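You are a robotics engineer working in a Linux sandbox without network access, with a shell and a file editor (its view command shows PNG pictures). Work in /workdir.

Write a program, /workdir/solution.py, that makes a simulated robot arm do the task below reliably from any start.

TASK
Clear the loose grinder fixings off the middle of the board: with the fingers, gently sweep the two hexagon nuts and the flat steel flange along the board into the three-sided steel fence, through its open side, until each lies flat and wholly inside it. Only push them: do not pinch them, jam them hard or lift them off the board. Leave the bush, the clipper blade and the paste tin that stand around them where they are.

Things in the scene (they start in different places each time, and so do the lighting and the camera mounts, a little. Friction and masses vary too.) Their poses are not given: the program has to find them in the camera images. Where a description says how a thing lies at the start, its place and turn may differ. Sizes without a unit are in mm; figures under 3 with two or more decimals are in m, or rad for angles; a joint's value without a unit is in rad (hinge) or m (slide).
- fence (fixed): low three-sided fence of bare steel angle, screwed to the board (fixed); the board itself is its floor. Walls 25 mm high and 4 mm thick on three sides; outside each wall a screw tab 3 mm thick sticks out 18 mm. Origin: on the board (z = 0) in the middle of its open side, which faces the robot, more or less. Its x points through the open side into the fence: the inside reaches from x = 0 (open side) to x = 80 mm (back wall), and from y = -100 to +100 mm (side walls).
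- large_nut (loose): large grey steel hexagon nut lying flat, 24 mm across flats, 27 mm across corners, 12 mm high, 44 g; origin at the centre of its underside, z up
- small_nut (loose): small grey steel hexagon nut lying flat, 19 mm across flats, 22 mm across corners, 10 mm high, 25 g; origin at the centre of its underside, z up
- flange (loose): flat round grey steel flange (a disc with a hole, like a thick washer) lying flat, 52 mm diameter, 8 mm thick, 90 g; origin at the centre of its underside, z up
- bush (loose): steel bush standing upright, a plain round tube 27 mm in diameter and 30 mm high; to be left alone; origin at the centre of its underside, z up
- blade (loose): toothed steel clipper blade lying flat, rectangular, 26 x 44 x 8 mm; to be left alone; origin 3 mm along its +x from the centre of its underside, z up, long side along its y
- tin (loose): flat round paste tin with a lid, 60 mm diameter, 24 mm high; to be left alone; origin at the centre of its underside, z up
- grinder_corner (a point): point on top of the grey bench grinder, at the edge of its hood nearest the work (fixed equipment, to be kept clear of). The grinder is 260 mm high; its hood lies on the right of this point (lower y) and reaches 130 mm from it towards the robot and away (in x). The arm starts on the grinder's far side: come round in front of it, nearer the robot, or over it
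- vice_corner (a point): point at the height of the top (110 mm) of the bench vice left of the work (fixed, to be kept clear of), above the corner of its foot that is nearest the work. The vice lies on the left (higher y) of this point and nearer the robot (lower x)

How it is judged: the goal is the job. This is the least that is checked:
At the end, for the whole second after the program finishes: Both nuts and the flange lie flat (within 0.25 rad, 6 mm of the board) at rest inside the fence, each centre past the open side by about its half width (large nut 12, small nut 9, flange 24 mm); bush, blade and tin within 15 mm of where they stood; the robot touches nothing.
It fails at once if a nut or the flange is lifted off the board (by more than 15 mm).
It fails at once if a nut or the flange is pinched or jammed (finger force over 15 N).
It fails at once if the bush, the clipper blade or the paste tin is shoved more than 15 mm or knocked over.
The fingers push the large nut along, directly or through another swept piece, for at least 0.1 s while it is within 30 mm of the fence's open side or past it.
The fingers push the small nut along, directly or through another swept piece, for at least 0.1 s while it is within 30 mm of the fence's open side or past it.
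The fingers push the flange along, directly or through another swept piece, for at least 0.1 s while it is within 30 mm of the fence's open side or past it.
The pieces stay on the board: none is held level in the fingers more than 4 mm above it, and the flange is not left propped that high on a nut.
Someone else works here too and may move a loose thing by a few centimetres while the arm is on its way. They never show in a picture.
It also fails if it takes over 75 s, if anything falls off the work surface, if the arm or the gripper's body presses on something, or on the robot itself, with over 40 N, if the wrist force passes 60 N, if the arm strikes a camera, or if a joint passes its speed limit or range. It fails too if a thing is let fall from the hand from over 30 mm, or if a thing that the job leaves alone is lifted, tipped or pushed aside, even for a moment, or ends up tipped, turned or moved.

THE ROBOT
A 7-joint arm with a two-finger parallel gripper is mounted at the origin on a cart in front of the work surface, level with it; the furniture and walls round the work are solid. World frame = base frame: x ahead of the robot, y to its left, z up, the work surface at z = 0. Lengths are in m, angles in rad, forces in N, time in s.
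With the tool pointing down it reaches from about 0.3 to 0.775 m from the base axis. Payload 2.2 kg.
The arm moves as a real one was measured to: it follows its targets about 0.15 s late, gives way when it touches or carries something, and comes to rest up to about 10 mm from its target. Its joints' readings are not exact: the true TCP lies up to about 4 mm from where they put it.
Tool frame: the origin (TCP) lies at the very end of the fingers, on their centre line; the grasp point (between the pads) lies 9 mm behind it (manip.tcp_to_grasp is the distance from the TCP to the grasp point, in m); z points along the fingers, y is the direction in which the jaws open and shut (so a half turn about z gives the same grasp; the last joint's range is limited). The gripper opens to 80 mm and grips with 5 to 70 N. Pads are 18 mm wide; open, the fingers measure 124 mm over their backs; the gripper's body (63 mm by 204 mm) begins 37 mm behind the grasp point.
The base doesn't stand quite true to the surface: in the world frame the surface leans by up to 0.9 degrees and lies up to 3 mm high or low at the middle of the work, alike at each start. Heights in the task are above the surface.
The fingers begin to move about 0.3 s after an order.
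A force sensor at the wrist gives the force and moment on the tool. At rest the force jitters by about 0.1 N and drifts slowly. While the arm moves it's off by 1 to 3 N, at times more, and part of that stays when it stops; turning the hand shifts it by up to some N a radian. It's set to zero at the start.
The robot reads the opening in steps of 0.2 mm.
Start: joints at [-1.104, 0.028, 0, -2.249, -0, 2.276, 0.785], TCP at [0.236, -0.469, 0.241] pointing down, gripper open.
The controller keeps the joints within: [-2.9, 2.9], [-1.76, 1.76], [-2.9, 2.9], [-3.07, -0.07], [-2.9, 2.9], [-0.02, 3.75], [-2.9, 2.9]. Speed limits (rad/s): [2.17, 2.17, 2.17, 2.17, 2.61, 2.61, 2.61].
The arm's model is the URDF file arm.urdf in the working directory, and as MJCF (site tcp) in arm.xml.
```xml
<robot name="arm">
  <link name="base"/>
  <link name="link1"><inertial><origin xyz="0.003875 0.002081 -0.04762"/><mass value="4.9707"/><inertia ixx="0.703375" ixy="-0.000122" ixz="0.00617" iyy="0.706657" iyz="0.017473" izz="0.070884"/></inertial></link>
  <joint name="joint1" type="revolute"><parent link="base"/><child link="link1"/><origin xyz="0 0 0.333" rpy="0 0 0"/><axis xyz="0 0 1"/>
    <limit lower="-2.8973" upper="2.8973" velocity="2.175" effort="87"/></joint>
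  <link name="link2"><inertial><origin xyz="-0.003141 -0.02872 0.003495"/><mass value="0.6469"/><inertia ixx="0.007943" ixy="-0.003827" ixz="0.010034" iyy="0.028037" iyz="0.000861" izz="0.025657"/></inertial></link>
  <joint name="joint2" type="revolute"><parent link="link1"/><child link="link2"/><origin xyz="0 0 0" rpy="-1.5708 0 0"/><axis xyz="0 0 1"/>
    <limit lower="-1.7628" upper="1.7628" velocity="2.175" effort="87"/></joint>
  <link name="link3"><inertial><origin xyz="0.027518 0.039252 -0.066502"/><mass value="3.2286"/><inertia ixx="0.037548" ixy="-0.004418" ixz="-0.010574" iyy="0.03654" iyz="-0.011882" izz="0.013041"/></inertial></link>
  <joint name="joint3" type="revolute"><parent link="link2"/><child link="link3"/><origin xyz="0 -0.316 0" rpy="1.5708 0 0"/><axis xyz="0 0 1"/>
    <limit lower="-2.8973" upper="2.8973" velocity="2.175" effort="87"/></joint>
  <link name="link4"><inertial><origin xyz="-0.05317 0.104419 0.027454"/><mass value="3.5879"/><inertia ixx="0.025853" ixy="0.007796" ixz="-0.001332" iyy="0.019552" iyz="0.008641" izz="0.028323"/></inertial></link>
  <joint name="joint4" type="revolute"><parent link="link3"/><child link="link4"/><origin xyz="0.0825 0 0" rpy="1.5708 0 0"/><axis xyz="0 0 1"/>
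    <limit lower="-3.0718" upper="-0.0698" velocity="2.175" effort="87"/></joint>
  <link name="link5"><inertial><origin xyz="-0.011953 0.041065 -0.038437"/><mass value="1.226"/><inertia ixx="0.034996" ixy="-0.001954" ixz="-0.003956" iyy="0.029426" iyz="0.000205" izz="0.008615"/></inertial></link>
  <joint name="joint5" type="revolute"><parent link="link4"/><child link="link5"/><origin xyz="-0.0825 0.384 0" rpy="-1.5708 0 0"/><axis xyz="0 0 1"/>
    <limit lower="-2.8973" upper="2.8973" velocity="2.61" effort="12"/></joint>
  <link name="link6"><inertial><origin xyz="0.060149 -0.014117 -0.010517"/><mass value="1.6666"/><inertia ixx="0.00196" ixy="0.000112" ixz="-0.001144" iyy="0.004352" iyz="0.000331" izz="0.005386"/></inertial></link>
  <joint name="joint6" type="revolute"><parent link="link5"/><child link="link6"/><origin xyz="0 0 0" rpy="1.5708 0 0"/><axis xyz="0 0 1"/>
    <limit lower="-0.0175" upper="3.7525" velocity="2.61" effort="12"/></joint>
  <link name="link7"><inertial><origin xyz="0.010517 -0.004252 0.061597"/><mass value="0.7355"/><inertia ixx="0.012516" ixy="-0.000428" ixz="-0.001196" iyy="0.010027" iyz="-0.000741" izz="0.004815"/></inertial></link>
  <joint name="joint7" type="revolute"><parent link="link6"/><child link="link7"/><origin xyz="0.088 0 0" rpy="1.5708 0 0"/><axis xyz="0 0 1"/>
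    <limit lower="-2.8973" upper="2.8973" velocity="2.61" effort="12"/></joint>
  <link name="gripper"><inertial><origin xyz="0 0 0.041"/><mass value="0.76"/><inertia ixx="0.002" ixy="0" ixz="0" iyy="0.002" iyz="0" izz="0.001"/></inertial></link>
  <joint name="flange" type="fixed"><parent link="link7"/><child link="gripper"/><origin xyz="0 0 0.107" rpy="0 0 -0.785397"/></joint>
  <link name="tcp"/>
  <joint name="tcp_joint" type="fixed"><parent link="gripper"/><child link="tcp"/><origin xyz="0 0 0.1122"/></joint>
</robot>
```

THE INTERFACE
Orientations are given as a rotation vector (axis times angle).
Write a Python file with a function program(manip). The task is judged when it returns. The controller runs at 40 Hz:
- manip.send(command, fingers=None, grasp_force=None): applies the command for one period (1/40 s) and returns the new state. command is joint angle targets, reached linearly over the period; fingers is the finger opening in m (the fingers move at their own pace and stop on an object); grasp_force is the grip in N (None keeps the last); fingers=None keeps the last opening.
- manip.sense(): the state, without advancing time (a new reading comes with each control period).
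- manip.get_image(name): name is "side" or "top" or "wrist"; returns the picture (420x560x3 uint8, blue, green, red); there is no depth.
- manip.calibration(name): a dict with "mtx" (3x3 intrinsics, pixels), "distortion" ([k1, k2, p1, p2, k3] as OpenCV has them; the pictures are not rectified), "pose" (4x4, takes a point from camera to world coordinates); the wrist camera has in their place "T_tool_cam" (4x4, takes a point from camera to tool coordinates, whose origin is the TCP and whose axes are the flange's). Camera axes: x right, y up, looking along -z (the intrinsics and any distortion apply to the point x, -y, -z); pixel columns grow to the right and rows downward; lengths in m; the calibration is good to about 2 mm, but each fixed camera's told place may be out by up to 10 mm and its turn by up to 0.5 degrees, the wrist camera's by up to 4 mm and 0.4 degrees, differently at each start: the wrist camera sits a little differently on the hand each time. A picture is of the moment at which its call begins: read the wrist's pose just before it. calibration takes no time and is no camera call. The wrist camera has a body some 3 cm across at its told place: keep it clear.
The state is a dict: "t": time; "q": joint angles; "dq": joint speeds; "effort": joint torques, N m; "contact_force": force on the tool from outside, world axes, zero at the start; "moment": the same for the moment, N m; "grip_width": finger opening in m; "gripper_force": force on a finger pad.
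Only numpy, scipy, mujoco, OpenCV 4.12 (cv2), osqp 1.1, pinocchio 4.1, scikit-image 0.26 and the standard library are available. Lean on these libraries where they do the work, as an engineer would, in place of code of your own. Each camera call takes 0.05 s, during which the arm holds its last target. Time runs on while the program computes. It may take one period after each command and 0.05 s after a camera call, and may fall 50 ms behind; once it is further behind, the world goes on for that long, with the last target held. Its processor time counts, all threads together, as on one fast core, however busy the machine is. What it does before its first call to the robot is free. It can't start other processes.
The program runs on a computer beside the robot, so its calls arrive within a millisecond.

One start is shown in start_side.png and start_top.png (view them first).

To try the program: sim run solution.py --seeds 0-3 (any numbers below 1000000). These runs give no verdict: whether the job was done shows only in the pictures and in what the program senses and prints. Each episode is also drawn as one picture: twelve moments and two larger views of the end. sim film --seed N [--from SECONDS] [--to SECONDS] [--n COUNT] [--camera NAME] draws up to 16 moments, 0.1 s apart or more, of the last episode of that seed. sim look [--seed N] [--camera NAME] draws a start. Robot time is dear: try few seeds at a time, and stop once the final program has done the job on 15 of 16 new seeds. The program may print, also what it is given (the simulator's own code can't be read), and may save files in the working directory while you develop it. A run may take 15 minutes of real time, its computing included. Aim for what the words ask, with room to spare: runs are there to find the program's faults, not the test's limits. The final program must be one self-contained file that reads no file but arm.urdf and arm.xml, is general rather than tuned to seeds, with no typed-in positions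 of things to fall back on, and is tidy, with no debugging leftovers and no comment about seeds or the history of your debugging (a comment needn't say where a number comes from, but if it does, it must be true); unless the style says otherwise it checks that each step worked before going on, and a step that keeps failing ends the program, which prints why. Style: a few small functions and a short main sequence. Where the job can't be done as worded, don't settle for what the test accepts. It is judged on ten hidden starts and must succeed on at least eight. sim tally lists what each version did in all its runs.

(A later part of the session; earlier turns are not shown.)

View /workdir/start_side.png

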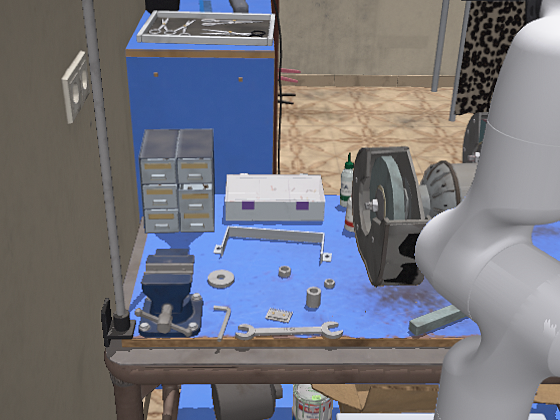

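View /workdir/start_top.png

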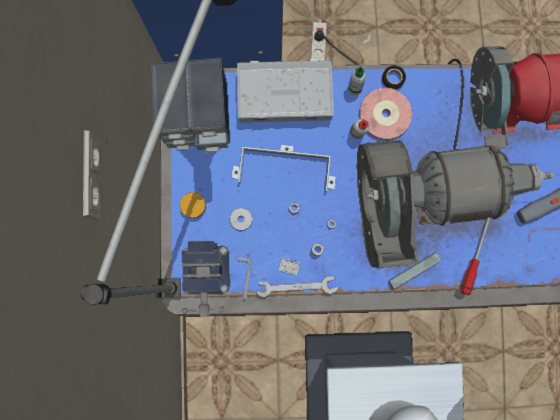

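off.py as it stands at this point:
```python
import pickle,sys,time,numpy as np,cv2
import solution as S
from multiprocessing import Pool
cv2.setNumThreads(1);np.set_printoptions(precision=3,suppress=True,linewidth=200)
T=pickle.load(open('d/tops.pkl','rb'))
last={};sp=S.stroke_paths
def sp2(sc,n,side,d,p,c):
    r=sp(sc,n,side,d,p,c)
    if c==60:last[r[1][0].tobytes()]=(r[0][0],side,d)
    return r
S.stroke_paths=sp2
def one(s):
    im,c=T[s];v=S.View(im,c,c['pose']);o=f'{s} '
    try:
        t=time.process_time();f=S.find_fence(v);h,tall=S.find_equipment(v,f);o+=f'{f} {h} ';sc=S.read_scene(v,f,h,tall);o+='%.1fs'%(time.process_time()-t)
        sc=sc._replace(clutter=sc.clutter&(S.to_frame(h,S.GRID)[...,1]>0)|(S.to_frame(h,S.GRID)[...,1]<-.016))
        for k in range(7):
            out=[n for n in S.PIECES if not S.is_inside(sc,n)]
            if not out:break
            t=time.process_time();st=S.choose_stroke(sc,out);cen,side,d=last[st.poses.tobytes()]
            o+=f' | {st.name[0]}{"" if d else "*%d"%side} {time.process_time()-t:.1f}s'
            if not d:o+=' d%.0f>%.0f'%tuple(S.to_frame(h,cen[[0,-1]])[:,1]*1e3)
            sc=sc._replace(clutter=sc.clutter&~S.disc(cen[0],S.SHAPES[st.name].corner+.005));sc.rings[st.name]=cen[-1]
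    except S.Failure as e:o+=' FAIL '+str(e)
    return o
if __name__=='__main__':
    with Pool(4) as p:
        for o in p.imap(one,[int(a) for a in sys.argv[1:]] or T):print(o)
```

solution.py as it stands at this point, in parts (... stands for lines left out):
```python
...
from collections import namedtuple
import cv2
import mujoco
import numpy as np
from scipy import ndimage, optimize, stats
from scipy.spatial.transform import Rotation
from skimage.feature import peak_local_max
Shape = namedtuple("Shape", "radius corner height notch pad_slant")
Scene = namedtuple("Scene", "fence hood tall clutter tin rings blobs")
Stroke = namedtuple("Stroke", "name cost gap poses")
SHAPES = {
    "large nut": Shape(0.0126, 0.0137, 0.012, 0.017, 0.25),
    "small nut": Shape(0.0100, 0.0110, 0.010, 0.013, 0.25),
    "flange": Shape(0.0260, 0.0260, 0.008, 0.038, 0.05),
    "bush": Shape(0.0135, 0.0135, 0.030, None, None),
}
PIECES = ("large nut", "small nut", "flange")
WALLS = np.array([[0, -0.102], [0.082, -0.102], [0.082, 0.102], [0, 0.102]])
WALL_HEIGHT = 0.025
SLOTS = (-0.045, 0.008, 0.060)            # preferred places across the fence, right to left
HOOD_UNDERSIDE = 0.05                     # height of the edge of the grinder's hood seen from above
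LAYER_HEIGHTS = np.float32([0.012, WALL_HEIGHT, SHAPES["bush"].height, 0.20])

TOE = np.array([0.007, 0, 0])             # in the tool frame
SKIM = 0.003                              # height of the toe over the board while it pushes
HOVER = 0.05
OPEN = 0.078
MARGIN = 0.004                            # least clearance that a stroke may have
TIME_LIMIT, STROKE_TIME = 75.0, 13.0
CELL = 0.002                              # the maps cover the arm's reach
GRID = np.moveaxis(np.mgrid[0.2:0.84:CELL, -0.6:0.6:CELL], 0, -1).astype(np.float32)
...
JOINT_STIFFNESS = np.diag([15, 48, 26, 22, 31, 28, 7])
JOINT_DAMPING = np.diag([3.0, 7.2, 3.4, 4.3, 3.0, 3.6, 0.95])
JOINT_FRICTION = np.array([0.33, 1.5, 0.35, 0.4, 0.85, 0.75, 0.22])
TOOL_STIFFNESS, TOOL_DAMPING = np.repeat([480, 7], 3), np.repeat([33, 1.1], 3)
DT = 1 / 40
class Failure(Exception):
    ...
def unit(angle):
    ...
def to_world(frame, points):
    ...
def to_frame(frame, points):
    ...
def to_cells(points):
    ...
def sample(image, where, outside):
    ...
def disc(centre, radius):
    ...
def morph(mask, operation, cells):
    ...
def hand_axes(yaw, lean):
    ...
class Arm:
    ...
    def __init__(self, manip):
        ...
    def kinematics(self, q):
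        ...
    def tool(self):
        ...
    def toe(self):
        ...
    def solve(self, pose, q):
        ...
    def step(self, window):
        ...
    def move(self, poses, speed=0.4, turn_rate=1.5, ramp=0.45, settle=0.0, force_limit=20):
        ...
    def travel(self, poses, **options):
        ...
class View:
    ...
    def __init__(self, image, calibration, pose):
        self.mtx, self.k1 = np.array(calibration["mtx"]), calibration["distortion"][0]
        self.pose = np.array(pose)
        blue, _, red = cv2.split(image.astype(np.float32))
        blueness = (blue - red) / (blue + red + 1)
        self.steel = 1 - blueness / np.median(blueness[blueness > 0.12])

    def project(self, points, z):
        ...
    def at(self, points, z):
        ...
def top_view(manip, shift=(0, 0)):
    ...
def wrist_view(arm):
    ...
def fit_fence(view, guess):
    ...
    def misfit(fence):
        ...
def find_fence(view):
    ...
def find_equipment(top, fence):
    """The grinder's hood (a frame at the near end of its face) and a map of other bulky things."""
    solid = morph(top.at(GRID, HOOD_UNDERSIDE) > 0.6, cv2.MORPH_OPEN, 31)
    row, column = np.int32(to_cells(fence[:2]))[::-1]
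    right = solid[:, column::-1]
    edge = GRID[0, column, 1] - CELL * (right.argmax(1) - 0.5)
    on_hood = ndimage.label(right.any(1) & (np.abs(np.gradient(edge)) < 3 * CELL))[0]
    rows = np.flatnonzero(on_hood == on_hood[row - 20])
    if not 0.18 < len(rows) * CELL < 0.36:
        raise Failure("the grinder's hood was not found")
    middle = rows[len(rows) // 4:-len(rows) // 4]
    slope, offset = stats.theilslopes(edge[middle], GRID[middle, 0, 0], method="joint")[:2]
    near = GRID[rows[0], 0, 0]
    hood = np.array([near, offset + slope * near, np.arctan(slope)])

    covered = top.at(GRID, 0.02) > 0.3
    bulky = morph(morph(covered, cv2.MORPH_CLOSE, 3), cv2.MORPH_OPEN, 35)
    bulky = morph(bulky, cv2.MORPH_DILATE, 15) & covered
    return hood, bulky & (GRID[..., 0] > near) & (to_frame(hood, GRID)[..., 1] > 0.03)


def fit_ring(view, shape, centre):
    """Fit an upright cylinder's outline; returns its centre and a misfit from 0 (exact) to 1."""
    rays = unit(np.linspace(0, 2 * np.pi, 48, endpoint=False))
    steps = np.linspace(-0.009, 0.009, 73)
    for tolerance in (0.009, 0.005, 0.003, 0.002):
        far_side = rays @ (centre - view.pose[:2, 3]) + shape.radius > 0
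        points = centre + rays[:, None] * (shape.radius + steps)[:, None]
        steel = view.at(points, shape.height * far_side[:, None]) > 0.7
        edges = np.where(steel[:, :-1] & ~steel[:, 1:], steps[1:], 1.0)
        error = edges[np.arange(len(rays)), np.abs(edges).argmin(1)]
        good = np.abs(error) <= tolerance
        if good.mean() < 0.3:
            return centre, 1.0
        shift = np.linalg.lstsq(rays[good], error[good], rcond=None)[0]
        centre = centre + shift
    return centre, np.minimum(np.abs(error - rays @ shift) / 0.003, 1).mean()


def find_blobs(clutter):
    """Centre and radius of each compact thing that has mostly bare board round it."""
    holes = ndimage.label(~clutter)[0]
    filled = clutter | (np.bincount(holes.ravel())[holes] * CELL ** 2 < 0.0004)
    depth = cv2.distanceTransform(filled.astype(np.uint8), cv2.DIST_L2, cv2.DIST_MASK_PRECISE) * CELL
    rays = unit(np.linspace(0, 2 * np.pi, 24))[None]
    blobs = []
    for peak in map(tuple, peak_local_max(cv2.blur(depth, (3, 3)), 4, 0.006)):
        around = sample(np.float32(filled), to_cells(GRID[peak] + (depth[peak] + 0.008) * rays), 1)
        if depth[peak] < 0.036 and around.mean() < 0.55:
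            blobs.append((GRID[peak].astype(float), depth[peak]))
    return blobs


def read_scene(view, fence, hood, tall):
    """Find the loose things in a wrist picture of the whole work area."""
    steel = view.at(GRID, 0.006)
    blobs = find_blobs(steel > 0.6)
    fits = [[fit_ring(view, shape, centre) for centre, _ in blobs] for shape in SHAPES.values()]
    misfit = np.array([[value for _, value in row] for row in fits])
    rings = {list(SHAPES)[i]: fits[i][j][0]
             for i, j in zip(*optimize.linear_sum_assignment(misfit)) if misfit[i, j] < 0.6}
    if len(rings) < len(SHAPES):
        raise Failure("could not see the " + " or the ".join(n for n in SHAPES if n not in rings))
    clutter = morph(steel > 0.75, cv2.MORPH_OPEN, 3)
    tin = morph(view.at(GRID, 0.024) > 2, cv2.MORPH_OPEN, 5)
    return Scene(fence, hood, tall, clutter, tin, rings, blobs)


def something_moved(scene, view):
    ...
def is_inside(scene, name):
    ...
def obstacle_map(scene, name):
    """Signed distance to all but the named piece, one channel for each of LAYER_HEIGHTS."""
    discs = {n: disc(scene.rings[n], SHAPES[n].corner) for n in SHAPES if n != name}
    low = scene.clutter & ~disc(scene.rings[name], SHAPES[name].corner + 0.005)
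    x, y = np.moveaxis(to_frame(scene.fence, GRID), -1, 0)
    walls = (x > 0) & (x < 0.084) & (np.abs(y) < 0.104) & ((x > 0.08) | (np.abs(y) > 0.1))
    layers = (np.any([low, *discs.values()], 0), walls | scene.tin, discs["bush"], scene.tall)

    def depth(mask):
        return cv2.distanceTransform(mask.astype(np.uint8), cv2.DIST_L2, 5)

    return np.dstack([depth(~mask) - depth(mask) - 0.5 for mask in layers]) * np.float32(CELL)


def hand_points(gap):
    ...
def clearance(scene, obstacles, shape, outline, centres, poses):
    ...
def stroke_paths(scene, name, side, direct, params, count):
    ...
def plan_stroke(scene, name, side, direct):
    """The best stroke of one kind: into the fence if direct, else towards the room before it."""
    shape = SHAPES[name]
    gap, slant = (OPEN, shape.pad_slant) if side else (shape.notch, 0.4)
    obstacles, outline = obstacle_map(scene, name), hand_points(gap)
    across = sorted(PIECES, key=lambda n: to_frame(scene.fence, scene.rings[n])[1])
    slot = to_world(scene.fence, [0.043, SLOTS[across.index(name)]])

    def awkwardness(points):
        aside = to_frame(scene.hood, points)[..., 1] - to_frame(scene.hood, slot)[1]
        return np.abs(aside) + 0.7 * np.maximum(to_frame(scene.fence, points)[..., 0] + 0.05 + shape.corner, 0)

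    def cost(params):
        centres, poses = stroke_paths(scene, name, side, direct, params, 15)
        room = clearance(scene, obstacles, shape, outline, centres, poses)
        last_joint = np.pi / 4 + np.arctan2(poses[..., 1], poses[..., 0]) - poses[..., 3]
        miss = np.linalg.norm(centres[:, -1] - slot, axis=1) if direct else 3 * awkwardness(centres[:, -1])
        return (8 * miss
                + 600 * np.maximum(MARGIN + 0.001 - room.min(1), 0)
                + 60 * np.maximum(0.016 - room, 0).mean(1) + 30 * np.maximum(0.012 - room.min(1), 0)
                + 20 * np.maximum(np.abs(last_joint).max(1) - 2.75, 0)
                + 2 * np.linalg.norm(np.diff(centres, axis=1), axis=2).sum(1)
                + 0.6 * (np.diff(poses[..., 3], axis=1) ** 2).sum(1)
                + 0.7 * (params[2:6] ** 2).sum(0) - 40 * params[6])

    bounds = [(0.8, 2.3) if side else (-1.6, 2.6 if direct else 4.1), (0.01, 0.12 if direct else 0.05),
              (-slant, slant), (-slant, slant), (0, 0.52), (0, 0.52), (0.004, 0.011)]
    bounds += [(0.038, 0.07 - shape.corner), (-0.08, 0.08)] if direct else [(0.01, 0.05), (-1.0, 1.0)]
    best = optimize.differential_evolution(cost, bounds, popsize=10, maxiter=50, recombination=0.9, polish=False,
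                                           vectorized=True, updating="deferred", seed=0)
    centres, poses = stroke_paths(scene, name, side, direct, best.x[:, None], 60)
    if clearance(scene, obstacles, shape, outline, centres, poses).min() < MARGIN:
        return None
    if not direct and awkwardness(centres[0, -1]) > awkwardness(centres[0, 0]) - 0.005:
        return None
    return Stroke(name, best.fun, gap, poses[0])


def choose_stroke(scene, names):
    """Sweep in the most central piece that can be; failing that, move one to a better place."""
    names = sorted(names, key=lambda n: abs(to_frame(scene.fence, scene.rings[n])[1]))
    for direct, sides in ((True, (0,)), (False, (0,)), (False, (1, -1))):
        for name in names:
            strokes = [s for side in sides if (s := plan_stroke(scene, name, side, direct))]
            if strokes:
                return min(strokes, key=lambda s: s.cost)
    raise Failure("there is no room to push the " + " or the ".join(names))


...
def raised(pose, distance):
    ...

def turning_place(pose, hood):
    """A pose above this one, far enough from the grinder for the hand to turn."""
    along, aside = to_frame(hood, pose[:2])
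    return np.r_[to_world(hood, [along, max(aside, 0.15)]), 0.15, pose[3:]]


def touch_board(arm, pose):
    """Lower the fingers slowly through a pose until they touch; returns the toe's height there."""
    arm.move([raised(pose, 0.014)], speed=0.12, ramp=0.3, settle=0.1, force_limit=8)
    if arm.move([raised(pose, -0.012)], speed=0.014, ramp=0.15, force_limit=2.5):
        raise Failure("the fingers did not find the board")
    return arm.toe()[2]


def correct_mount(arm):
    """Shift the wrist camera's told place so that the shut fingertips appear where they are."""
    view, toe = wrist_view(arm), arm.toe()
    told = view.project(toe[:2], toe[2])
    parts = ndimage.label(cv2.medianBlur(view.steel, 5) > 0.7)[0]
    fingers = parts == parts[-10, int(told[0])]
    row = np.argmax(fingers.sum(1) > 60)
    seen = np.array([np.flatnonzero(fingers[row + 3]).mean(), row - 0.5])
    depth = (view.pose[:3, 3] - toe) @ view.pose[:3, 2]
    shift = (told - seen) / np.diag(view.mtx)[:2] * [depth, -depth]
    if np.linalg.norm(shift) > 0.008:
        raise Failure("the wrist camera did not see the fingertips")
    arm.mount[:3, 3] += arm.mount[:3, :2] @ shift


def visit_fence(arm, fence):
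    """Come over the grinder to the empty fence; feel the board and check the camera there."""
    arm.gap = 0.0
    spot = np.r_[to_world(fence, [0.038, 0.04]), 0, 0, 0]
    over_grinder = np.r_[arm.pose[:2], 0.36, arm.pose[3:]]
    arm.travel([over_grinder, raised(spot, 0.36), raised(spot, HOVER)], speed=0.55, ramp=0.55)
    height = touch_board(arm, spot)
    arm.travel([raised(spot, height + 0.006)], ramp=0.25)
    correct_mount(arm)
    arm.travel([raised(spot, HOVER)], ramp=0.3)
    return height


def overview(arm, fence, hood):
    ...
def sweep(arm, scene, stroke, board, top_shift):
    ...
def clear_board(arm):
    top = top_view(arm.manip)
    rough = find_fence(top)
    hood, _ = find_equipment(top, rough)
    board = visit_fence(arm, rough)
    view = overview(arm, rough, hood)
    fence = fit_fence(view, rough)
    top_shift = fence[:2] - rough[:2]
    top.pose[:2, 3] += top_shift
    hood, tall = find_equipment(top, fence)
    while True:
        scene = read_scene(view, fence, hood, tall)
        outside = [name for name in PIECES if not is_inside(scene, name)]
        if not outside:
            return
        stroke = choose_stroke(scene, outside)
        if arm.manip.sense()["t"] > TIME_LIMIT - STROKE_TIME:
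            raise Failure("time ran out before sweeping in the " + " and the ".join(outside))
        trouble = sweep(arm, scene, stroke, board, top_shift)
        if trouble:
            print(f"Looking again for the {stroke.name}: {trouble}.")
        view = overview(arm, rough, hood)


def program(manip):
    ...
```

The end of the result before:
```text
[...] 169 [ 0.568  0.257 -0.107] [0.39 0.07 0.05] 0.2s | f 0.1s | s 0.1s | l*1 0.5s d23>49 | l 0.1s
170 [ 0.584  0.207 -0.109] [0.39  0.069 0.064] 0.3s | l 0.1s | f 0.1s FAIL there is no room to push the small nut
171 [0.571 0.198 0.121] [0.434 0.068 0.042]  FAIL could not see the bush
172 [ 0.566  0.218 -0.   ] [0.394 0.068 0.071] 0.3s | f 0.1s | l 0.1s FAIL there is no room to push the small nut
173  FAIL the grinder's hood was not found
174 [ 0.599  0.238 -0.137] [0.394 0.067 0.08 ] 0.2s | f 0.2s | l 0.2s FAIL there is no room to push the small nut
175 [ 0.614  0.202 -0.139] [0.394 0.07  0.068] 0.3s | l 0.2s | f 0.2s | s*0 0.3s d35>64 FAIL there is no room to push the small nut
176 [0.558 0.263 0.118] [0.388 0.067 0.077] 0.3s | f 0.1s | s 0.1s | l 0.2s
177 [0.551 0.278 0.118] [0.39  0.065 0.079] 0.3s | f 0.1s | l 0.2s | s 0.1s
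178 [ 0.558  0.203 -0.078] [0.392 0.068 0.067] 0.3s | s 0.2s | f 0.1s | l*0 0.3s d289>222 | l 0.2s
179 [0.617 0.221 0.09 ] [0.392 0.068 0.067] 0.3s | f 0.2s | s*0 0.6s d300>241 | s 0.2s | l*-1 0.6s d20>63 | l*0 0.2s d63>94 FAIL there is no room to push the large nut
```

```bash
cd /workdir; python - <<'E'
import re
s=open('solution.py').read()
s=s.replace("SLOTS = (-0.045, 0.008, 0.060)            # preferred places across the fence, right to left\n","")
a=s.index("    across = sorted(");b=s.index("    def cost(params)")
s=s[:a]+'''    lane = to_frame(scene.hood, to_world(scene.fence, [-0.06, 0.02]))[1]

    def awkwardness(points):
        aside = to_frame(scene.hood, points)[..., 1] - lane
        return np.abs(aside) + 0.7 * np.maximum(to_frame(scene.fence, points)[..., 0] + 0.05 + shape.corner, 0)

'''+s[b:]
s=s.replace("miss = np.linalg.norm(centres[:, -1] - slot, axis=1) if direct else 3 * awkwardness(centres[:, -1])\n        return (8 * miss","end = centres[:, -1]\n        return ((-to_frame(scene.fence, end) @ PACKING if direct else 30 * awkwardness(end))")
s=s.replace("HOOD_UNDERSIDE = ","PACKING = (30, 36)                        # reward for ending deep in the fence and far from the grinder\nHOOD_UNDERSIDE = ",1)
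s=s.replace("(0.038, 0.07 - shape.corner)","(shape.corner + 0.012, 0.074 - shape.corner)")
s=s.replace("60 * np.maximum(0.016 - room, 0).mean(1) + 30 * np.maximum(0.012 - room.min(1), 0)","60 * np.maximum(0.016 - room, 0).mean(1) + 40 * np.maximum(0.014 - room[:, 0], 0)")
s=s.replace("popsize=10, maxiter=50, recombination=0.9, polish=False,","strategy=\"randtobest1bin\", popsize=12, maxiter=100, tol=0, atol=0.01, recombination=0.9, polish=False,")
open('solution.py','w').write(s)
s=open('off.py').read()
s=s.replace("            if not d:o+=","            if d:o+=' (%.0f,%.0f)'%tuple(S.to_frame(f,cen[-1])*1e3)\n            if not d:o+=").replace("o+=f'{f} {h} '","o+=f'{f} '")
open('off.py','w').write(s)
import pickle,numpy as np
T=pickle.load(open('d/tops.pkl','rb'))
for k in(116,173,160,164,171,138,125,100,101):print(k,T[k][1]['pose'][:3,3].round(3))
print([k for k in T if np.linalg.norm(T[k][1]['pose'][:3,3]-[.37,.29,1.49])>.08])
E
OMP_NUM_THREADS=1 OPENBLAS_NUM_THREADS=1 python off.py | grep -E 'FAIL|\*'
```

```text
116 [0.398 0.271 1.479]
173 [0.423 0.272 1.501]
160 [0.557 0.27  1.483]
164 [0.196 0.332 1.404]
171 [0.213 0.252 1.436]
138 [0.45  0.288 1.491]
125 [0.409 0.271 1.49 ]
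100 [0.396 0.286 1.493]
101 [0.394 0.295 1.514]
[103, 123, 124, 127, 138, 139, 142, 154, 159, 160, 164, 171, 172, 174]
100 [0.566 0.248 0.173] 0.3s | f 0.3s (46,65) | l 0.2s (60,22) FAIL there is no room to push the small nut
102 [0.561 0.204 0.069] 0.3s | f 0.4s (48,56) | l 0.2s (60,13) FAIL there is no room to push the small nut
103 [0.579 0.264 0.13 ] 0.3s | f 0.2s (48,69) | s 0.3s (62,24) | l*1 0.9s d30>49 | l*0 0.6s d49>86 FAIL there is no room to push the large nut
104 [ 0.589  0.242 -0.041] 0.2s | f 0.3s (48,68) | l 0.2s (60,25) FAIL there is no room to push the small nut
107 [ 0.61   0.234 -0.   ] 0.3s | l 0.3s (47,73) | f 0.2s (48,28) FAIL there is no room to push the small nut
108 [ 0.562  0.207 -0.089] 0.3s | f 0.2s (48,69) | l 0.2s (60,25) FAIL there is no room to push the small nut
109 [0.584 0.205 0.037] 0.3s | l 0.3s (60,80) | f 0.2s (48,37) FAIL there is no room to push the small nut
113 [ 0.625  0.227 -0.014] 0.3s | f 0.2s (45,70) | l 0.3s (37,25) FAIL there is no room to push the small nut
114 [0.575 0.202 0.04 ] 0.3s | l 0.2s (60,80) | f*1 1.5s d25>27 FAIL there is no room to push the flange or the small nut
115 [ 0.601  0.22  -0.176] 0.3s | l 0.3s (46,80) FAIL there is no room to push the small nut or the flange
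116  FAIL the grinder's hood was not found
117 [0.599 0.236 0.011] 0.3s | l 0.4s (57,73) | f*-1 1.7s d36>85 | f 0.2s (47,29) FAIL there is no room to push the small nut
119 [0.574 0.29  0.093] 0.3s | l 0.3s (56,80) | f 0.2s (48,36) FAIL there is no room to push the small nut
120 [0.613 0.236 0.032] 0.3s | f 0.2s (48,69) | l 0.4s (50,24) FAIL there is no room to push the small nut
121 [0.585 0.213 0.035] 0.3s | l 0.3s (60,80) | f 0.2s (48,36) FAIL there is no room to push the small nut
122 [0.598 0.223 0.112] 0.3s | f 0.1s (48,68) | l 0.2s (35,25) FAIL there is no room to push the small nut
123 [ 0.597  0.23  -0.122] 0.3s | f 0.2s (48,69) | s 0.3s (58,25) | l*1 1.1s d31>44 | l 0.2s (28,28)
124 [0.617 0.235 0.058] 0.3s | l 0.3s (39,72) | f 0.2s (48,27) FAIL there is no room to push the small nut
125 [ 0.553  0.25  -0.142] 0.3s | l 0.2s (60,52) | f 0.1s (48,9) FAIL there is no room to push the small nut
127 [ 0.57   0.243 -0.062] 0.3s | f 0.2s (48,68) | l 0.3s (60,20) FAIL there is no room to push the small nut
128 [ 0.595  0.212 -0.154] 0.3s | f 0.2s (48,69) | l 0.2s (60,26) FAIL there is no room to push the small nut
129 [0.612 0.215 0.1  ] 0.3s | s 0.3s (56,68) | l 0.3s (28,80) | f*1 0.9s d38>48 | f 0.2s (48,26)
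130 [0.567 0.212 0.095] 0.3s | f 0.2s (48,68) | l 0.2s (60,24) FAIL there is no room to push the small nut
132 [0.583 0.287 0.125] 0.3s | l 0.3s (52,80) | f 0.2s (47,35) FAIL there is no room to push the small nut
133 [0.575 0.23  0.037] 0.3s | l 0.2s (58,80) | f 0.1s (48,37) FAIL there is no room to push the small nut
135 [ 0.596  0.244 -0.095] 0.3s | s 0.3s (62,30) | f 0.2s (48,-11) | l*0 0.6s d99>176 FAIL there is no room to push the large nut
136 [0.583 0.263 0.123] 0.3s | f 0.2s (48,68) | l 0.3s (60,23) FAIL there is no room to push the small nut
138 [0.588 0.224 0.129] 0.3s | f 0.2s (48,69) | l 0.2s (60,24) FAIL there is no room to push the small nut
139 [0.589 0.23  0.164] 0.3s | l 0.3s (54,80) | f 0.2s (48,35) FAIL there is no room to push the small nut
140 [0.615 0.218 0.048] 0.3s | l 0.3s (52,75) | f*-1 1.5s d34>76 | f 0.2s (48,31) FAIL there is no room to push the small nut
142 [0.601 0.213 0.101] 0.3s | f 0.2s (48,69) | l 0.3s (59,20) FAIL there is no room to push the small nut
143 [0.612 0.227 0.077] 0.3s | l 0.3s (52,73) | f 0.2s (48,27) FAIL there is no room to push the small nut
144 [ 0.548  0.251 -0.071] 0.3s | f 0.2s (48,69) | l 0.2s (60,26) FAIL there is no room to push the small nut
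145 [0.581 0.222 0.135] 0.3s | l 0.3s (60,72) | f 0.2s (48,30) FAIL there is no room to push the small nut
146 [0.582 0.246 0.144] 0.3s | l 0.3s (57,80) | f 0.2s (48,35) FAIL there is no room to push the small nut
148 [ 0.605  0.218 -0.037] 0.3s | f 0.2s (48,70) | l 0.3s (47,25) FAIL there is no room to push the small nut
149 [ 0.552  0.208 -0.   ] 0.3s | f 0.2s (48,68) | l 0.2s (60,25) FAIL there is no room to push the small nut
150 [0.582 0.24  0.067] 0.2s | f 0.2s (48,69) | l 0.2s (60,25) FAIL there is no room to push the small nut
151 [ 0.592  0.234 -0.   ] 0.3s | l 0.3s (60,72) | f 0.2s (48,29) FAIL there is no room to push the small nut
152 [0.609 0.209 0.013] 0.3s | s 0.3s (53,70) | f 0.2s (48,28) | l*0 0.4s d254>154 FAIL there is no room to push the large nut
153 [ 0.59   0.22  -0.041] 0.3s | l 0.3s (60,79) | f 0.2s (48,36) FAIL there is no room to push the small nut
155 [ 0.618  0.226 -0.095] 0.3s | l 0.3s (42,78) | f 0.2s (48,33) FAIL there is no room to push the small nut
157 [ 0.584  0.224 -0.056] 0.3s | l 0.3s (60,78) | f 0.2s (48,34) FAIL there is no room to push the small nut
158 [0.603 0.221 0.089] 0.2s | l*0 1.1s d209>158 | f*1 2.5s d36>43 | f*-1 2.8s d43>86 | f 0.4s (48,69) FAIL there is no room to push the large nut or the small nut
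160 [0.563 0.268 0.051] 0.2s | f 0.2s (48,69) | l 0.2s (60,26) FAIL there is no room to push the small nut
161 [0.598 0.214 0.033] 0.2s | f 0.1s (48,68) | l 0.3s (60,23) FAIL there is no room to push the small nut
163 [ 0.619  0.234 -0.093] 0.3s | l 0.3s (29,74) | f*1 1.4s d34>57 | f*-1 1.5s d57>132 | f 0.2s (48,33) FAIL there is no room to push the small nut
164 [ 0.552  0.256 -0.12 ] 0.3s | f 0.2s (48,68) | l 0.3s (60,25) FAIL there is no room to push the small nut
165 [0.614 0.218 0.133] 0.3s | l 0.3s (58,73) | f 0.2s (48,30) FAIL there is no room to push the small nut
167 [0.616 0.226 0.109] 0.3s | f 0.2s (47,69) | l 0.2s (49,24) FAIL there is no room to push the small nut
168 [0.58  0.244 0.041] 0.2s | l 0.2s (60,69) | f 0.1s (48,26) FAIL there is no room to push the small nut
169 [ 0.568  0.257 -0.107] 0.2s | f 0.2s (48,69) | s 0.2s (63,28) | l*1 0.9s d23>74 | l 0.1s (33,26)
170 [ 0.584  0.207 -0.109] 0.2s | l 0.2s (60,80) | f 0.1s (48,37) FAIL there is no room to push the small nut
171 [0.571 0.198 0.121]  FAIL could not see the bush
172 [ 0.566  0.218 -0.   ] 0.2s | f 0.2s (48,68) | l 0.2s (60,24) FAIL there is no room to push the small nut
173  FAIL the grinder's hood was not found
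174 [ 0.599  0.238 -0.137] 0.2s | f 0.2s (48,69) | l 0.3s (60,25) FAIL there is no room to push the small nut
175 [ 0.614  0.202 -0.139] 0.2s | l 0.2s (39,76) | f 0.2s (48,33) | s*0 0.4s d35>134 | s 0.2s (23,-2)
178 [ 0.558  0.203 -0.078] 0.3s | s 0.2s (63,80) | f 0.1s (48,40) | l*0 0.6s d289>222 | l 0.2s (48,-5)
179 [0.617 0.221 0.09 ] 0.2s | f 0.2s (48,69) | s*0 1.1s d300>207 | s 0.3s (46,26) | l*-1 1.1s d20>70 | l 0.2s (27,3)
```

```bash
cd /workdir; cat > viz.py <<'E'
import numpy as np,cv2,solution as S
def draw(sc,strokes=()):
    im=np.zeros(sc.clutter.shape+(3,),'u1');im[sc.clutter]=130;im[sc.tall]=(0,0,160);im[sc.tin]=(0,160,255)
    im=cv2.resize(im,None,fx=2,fy=2,interpolation=0);P=lambda p:np.int32((S.to_cells(np.array(p))*2+.5).round())
    for c,r in sc.blobs:cv2.circle(im,P(c),int(r*1e3),(255,255,0))
    for (n,c) in sc.rings.items():cv2.circle(im,P(c),int(S.SHAPES[n].corner*1e3)+3,{'l':(0,255,0),'s':(255,0,255),'f':(0,255,255),'b':(255,90,0)}[n[0]],2)
    cv2.polylines(im,[P(S.to_world(sc.fence,S.WALLS)),P(S.to_world(sc.hood,[[0,-.1],[0,0],[.3,0]]))]+[P(s.poses[:,:2]) for s in strokes],False,(255,255,255))
    return im[::-1,::-1][80:540,60:600].copy()
E
python - <<'E'
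from viz import *;import pickle
T=pickle.load(open('d/tops.pkl','rb'));I=[]
for s in(100,104,119,132,158,115):
    im,c=T[s];v=S.View(im,c,c['pose']);f=S.find_fence(v);I.append(draw(S.read_scene(v,f,*S.find_equipment(v,f))))
for s in(116,173,171):
    im,c=T[s];v=S.View(im,c,c['pose']);print(S.find_fence(v));I.append(cv2.applyColorMap(np.uint8(np.clip(cv2.resize(v.at(S.GRID,.05),None,fx=2,fy=2)*200,0,255))[::-1,::-1][80:540,160:700],cv2.COLORMAP_JET))
cv2.imwrite('pics/m.png',np.vstack([np.hstack(I[i:i+3]) for i in(0,3,6)]))
E
```

View /workdir/pics/m.png

```text
[5.83990421e-01 2.43983770e-01 3.02182824e-04]
[ 0.61153502  0.23147972 -0.05358077]
[0.57099523 0.19785982 0.120939  ]
```

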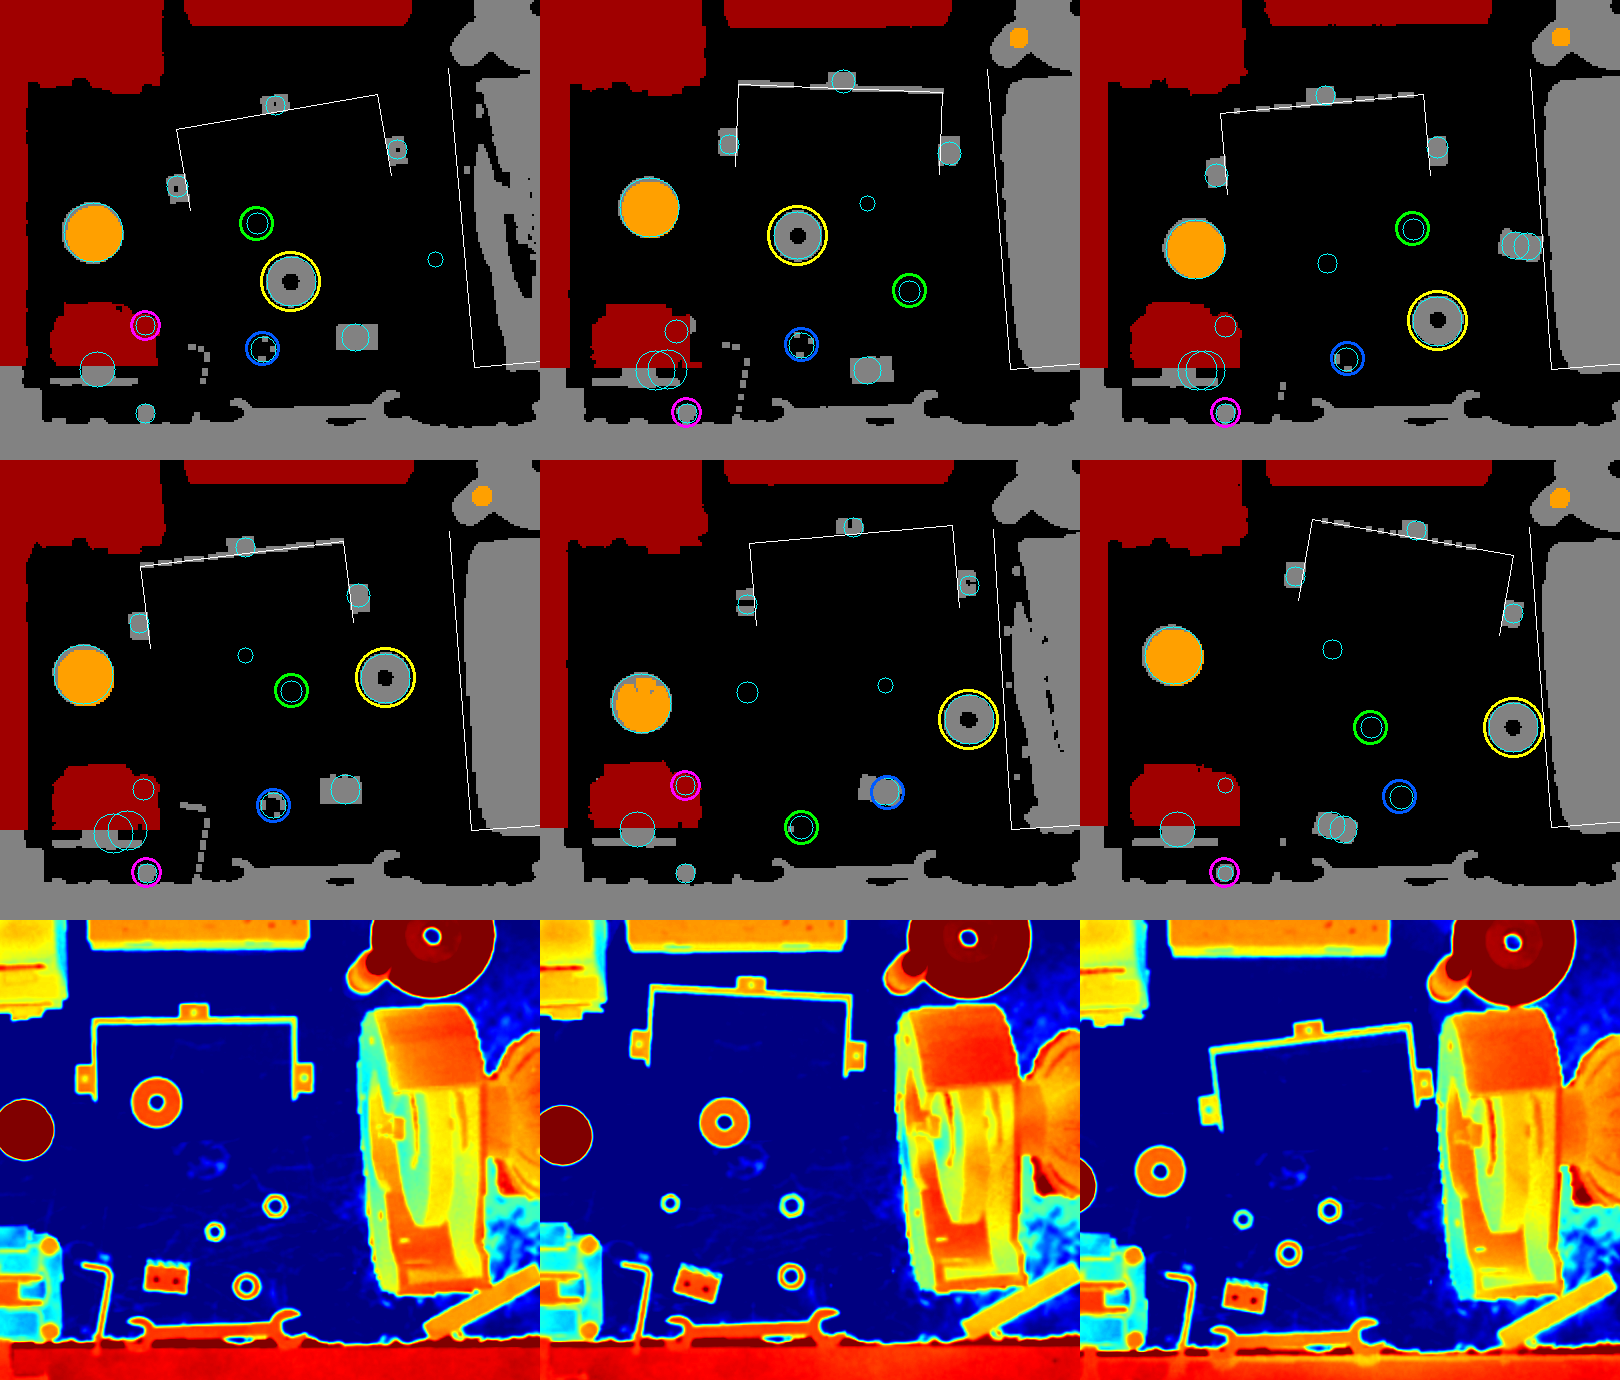

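```bash
cd /workdir; cat > ed.py <<'E'
def edit(*pairs,f='solution.py'):
    s=open(f).read()
    for a,b in pairs:
        assert s.count(a)==1,(s.count(a),a)
        s=s.replace(a,b)
    open(f,'w').write(s)
E
python - <<'E'
from ed import edit
edit(('''        blue, _, red = cv2.split(image.astype(np.float32))
        blueness = (blue - red) / (blue + red + 1)
''','''        blue, green, red = cv2.split(image.astype(np.float32))
        blue = np.where(blue > 245, np.maximum(blue, 3 * green - 2 * red), blue)    # overexposed board
        blueness = (blue - red) / (blue + red + 30)
'''),
("top.at(GRID, HOOD_UNDERSIDE) > 0.6","top.at(GRID, HOOD_UNDERSIDE) > 0.3"),
("    return hood, bulky & (GRID[..., 0] > near) & (to_frame(hood, GRID)[..., 1] > 0.03)","    return hood, bulky"),
("shape.height * far_side[:, None]) > 0.7","shape.height * far_side[:, None]) > 0.52"),
('''    blobs = find_blobs(steel > 0.6)
''','''    blobs = find_blobs(steel > 0.5, tall)
'''),
("def find_blobs(clutter):","def find_blobs(clutter, tall):"),
("if depth[peak] < 0.036 and","if not tall[peak] and depth[peak] < 0.036 and"),
('''    rings = {list(SHAPES)''','''    middle = np.mgrid[-4:5, -4:5].T * 0.001
    misfit[:len(PIECES)] += [0.3 * (view.at(centre + middle, 0.005).min() > 0.5) for centre, _ in blobs]  # no hole
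    rings = {list(SHAPES)'''),
("clutter = morph(steel > 0.75, cv2.MORPH_OPEN, 3)","clutter = cv2.medianBlur(steel, 3) > 0.7"),
("0.024) > 2,","0.024) > 1.6,"),
('''    layers = (np.any([low, *discs.values()], 0), walls | scene.tin, discs["bush"], scene.tall)
''','''    tall = scene.tall & np.all(to_frame(scene.hood, GRID) > [0, 0.03], -1)    # not the bench's edge or the hood
    layers = (np.any([low, *discs.values()], 0), walls | scene.tin, discs["bush"], tall)
'''))
E
OMP_NUM_THREADS=1 OPENBLAS_NUM_THREADS=1 python off.py | grep -E 'FAIL|\*'
cat > hook.py <<'E'

import pickle,time
np.set_printoptions(precision=1,suppress=True,linewidth=200)
_program=program
def program(manip):
    L={'log':[],'views':[],'scenes':[],'strokes':[],'imgs':[]};g=globals();now=lambda:manip.sense()['t']
    def wrap(name,after,owner=None):
        f=getattr(owner,name) if owner else g[name];f=getattr(f,'orig',f)
        def w(*a,**k):
            r=f(*a,**k);after(r,*a);return r
        w.orig=f
        setattr(owner,name,w) if owner else g.__setitem__(name,w)
    wrap('step',lambda s,arm,w:L['log'].append(np.r_[s['t'],w[1],s['q'],s['contact_force'],s['gripper_force'],s['grip_width']]),Arm)
    wrap('__init__',lambda r,v,im,c,p:L['views'].append((now(),im,c,np.array(p))),View)
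    def sc(r,v,*a):
        L['scenes'].append((now(),len(L['views'])-1,tuple(r)));print('%.1f'%now(),*[f'{n[0]}{to_frame(r.fence,c)*1e3}' for n,c in r.rings.items()])
    wrap('read_scene',sc)
    def st(r,s,n):
        L['strokes'].append((now(),tuple(r)));print('   %.1f'%now(),r.name,r.gap,np.degrees(r.poses[[0,-1],3:].ravel()),'d=%.0f'%(1e3*to_frame(s.hood,s.rings[r.name])[1]))
    wrap('choose_stroke',st)
    wrap('touch_board',lambda r,arm,p:print('   %.1f touch %.1f'%(now(),r*1e3),'shift',(p[:2]-L['strokes'][-1][1][3][0,:2])*1e3 if L['strokes'] else ''))
    wrap('correct_mount',lambda r,arm:print('   mount',(arm.mount-manip.calibration('wrist')['T_tool_cam'])[:3,3]*1e3))
    try:_program(manip)
    finally:
        k=int(L['views'][0][3][:3,3].sum()*1e6)%100000;print('id',k);pickle.dump(L,open(f'/workdir/d/run_{k}.pkl','wb'))
E
cat solution.py hook.py > dev.py; sim run dev.py --seeds 0
```

```text
100 [0.566 0.248 0.173] 0.3s | f 0.3s (48,65) | l 0.2s (60,21) | s*1 0.8s d26>43 | s*0 0.4s d43>72 | s*-1 1.0s d72>125 | s 0.2s (31,26)
103 [0.578 0.264 0.133] 0.3s | f 0.1s (48,69) | s 0.3s (62,24) | l*1 0.9s d28>47 | l*0 0.5s d47>84 FAIL there is no room to push the large nut
107 [ 0.61   0.234 -0.   ] 0.2s | l 0.3s (47,73) | f 0.2s (48,28) | s*0 0.4s d45>140 | s 0.2s (25,-8)
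109 [0.584 0.205 0.039] 0.3s | l 0.2s (60,80) | f 0.4s (48,37) | s*1 1.1s d19>47 | s*0 0.6s d47>70 | s*-1 0.9s d70>144 | s 0.3s (23,71)
114 [0.575 0.202 0.04 ] 0.3s | s 0.2s (63,80) | l 0.2s (34,80) | f*1 1.0s d23>26 FAIL there is no room to push the flange
115 [ 0.601  0.22  -0.177] 0.3s | l 0.3s (46,80) | s 0.2s (23,61) FAIL there is no room to push the flange
117 [0.599 0.237 0.011] 0.2s | s 0.3s (54,73) | l 0.2s (26,63) | f*-1 1.2s d34>81 | f 0.2s (47,22)
120 [0.613 0.236 0.032] 0.3s | s 0.3s (42,74) | f 0.2s (48,31) | l*-1 1.0s d36>96 | l 0.3s (49,-13)
123 [ 0.597  0.23  -0.12 ] 0.3s | f 0.3s (47,69) | s 0.3s (58,25) | l*1 0.9s d29>45 | l*0 0.5s d45>140 | l 0.2s (27,28)
127 [ 0.57   0.243 -0.063] 0.2s | f 0.2s (48,68) | l 0.3s (60,20) | s*-1 1.0s d27>38 | s 0.2s (32,29)
129 [0.612 0.215 0.1  ] 0.2s | s 0.3s (55,68) | l 0.2s (27,80) | f*1 0.9s d37>45 | f 0.2s (48,26)
134 [ 0.61   0.223 -0.067] 0.3s | f 0.2s (48,68) | l 0.3s (50,23) | s*0 0.5s d37>135 | s 0.2s (23,10)
140 [0.615 0.219 0.044] 0.3s | l 0.3s (52,75) | s*0 1.3s d270>181 | s 0.2s (23,65) | f*-1 1.0s d33>63 | f 0.2s (48,29)
142 [0.601 0.213 0.101] 0.3s | s 0.3s (63,76) | f 0.2s (47,38) | l*0 0.6s d262>163 | l 0.3s (52,-7)
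143 [0.612 0.227 0.077] 0.2s | l 0.3s (52,72) | f 0.2s (48,27) | s*1 1.0s d13>33 | s*-1 1.2s d33>96 | s 0.2s (23,67)
152 [0.609 0.209 0.012] 0.2s | s 0.3s (51,69) | f 0.2s (47,28) | l*0 0.4s d253>154 | l*0 0.4s d154>149 FAIL there is no room to push the large nut
157 [ 0.583  0.224 -0.056] 0.3s | l 0.2s (60,78) | f 0.6s (48,34) | s*0 0.8s d61>130 | s*-1 1.3s d130>170 FAIL there is no room to push the small nut
158 [0.603 0.221 0.09 ] 0.2s | s 0.3s (62,74) | l 0.5s (33,80) | f*1 0.9s d34>42 | f*0 0.6s d42>74 | f*-1 1.0s d74>119 | f 0.2s (48,35)
163 [ 0.619  0.234 -0.094] 0.3s | s 0.3s (26,75) | l 0.3s (38,47) | f*1 0.9s d33>52 | f*0 0.6s d52>133 | f 0.2s (48,3)
164 [ 0.552  0.256 -0.119] 0.3s | f 0.2s (48,68) | s 0.5s (63,26) | l*0 0.6s d128>191 FAIL there is no room to push the large nut
168 [0.58  0.244 0.041] 0.3s | l 0.2s (60,70) | f 0.2s (48,27) | s*-1 1.1s d27>87 | s 0.3s (30,80)
169 [ 0.568  0.257 -0.107] 0.3s | f 0.2s (48,69) | s 0.2s (63,28) | l*1 1.0s d22>50 | l 0.2s (33,25)
172 [ 0.566  0.218 -0.   ] 0.3s | f 0.2s (48,68) | l 0.2s (60,24) | s*-1 1.2s d30>102 | s 0.2s (30,29)
175 [ 0.614  0.202 -0.137] 0.2s | f 0.2s (48,69) | l*0 1.1s d254>166 | l 0.3s (48,24) | s*-1 0.9s d33>92 | s 0.2s (23,6)
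178 [ 0.558  0.203 -0.078] 0.3s | s 0.3s (63,80) | f 0.2s (47,40) | l*0 0.7s d289>227 | l 0.3s (45,-5)
179 [0.617 0.221 0.089] 0.2s | f 0.2s (48,69) | s*0 1.1s d300>206 | s 0.3s (45,26) | l*-1 0.9s d18>67 | l 0.2s (41,-5)
seed 0: ran (5.06 s, 0.16 s of it while the program computed)
  peaks (forces smoothed over 0.04 s; joint_speed as a share of its limit): {'wrist_N': 13.34, 'joint_speed': 0.63}
  printed:
       3.5 touch 49.0 shift 
    Stopped: the hand met something on its way.
    id 38820
seed 0 drawn, picture: /workdir/pics/film_5_0.png
1 run
```

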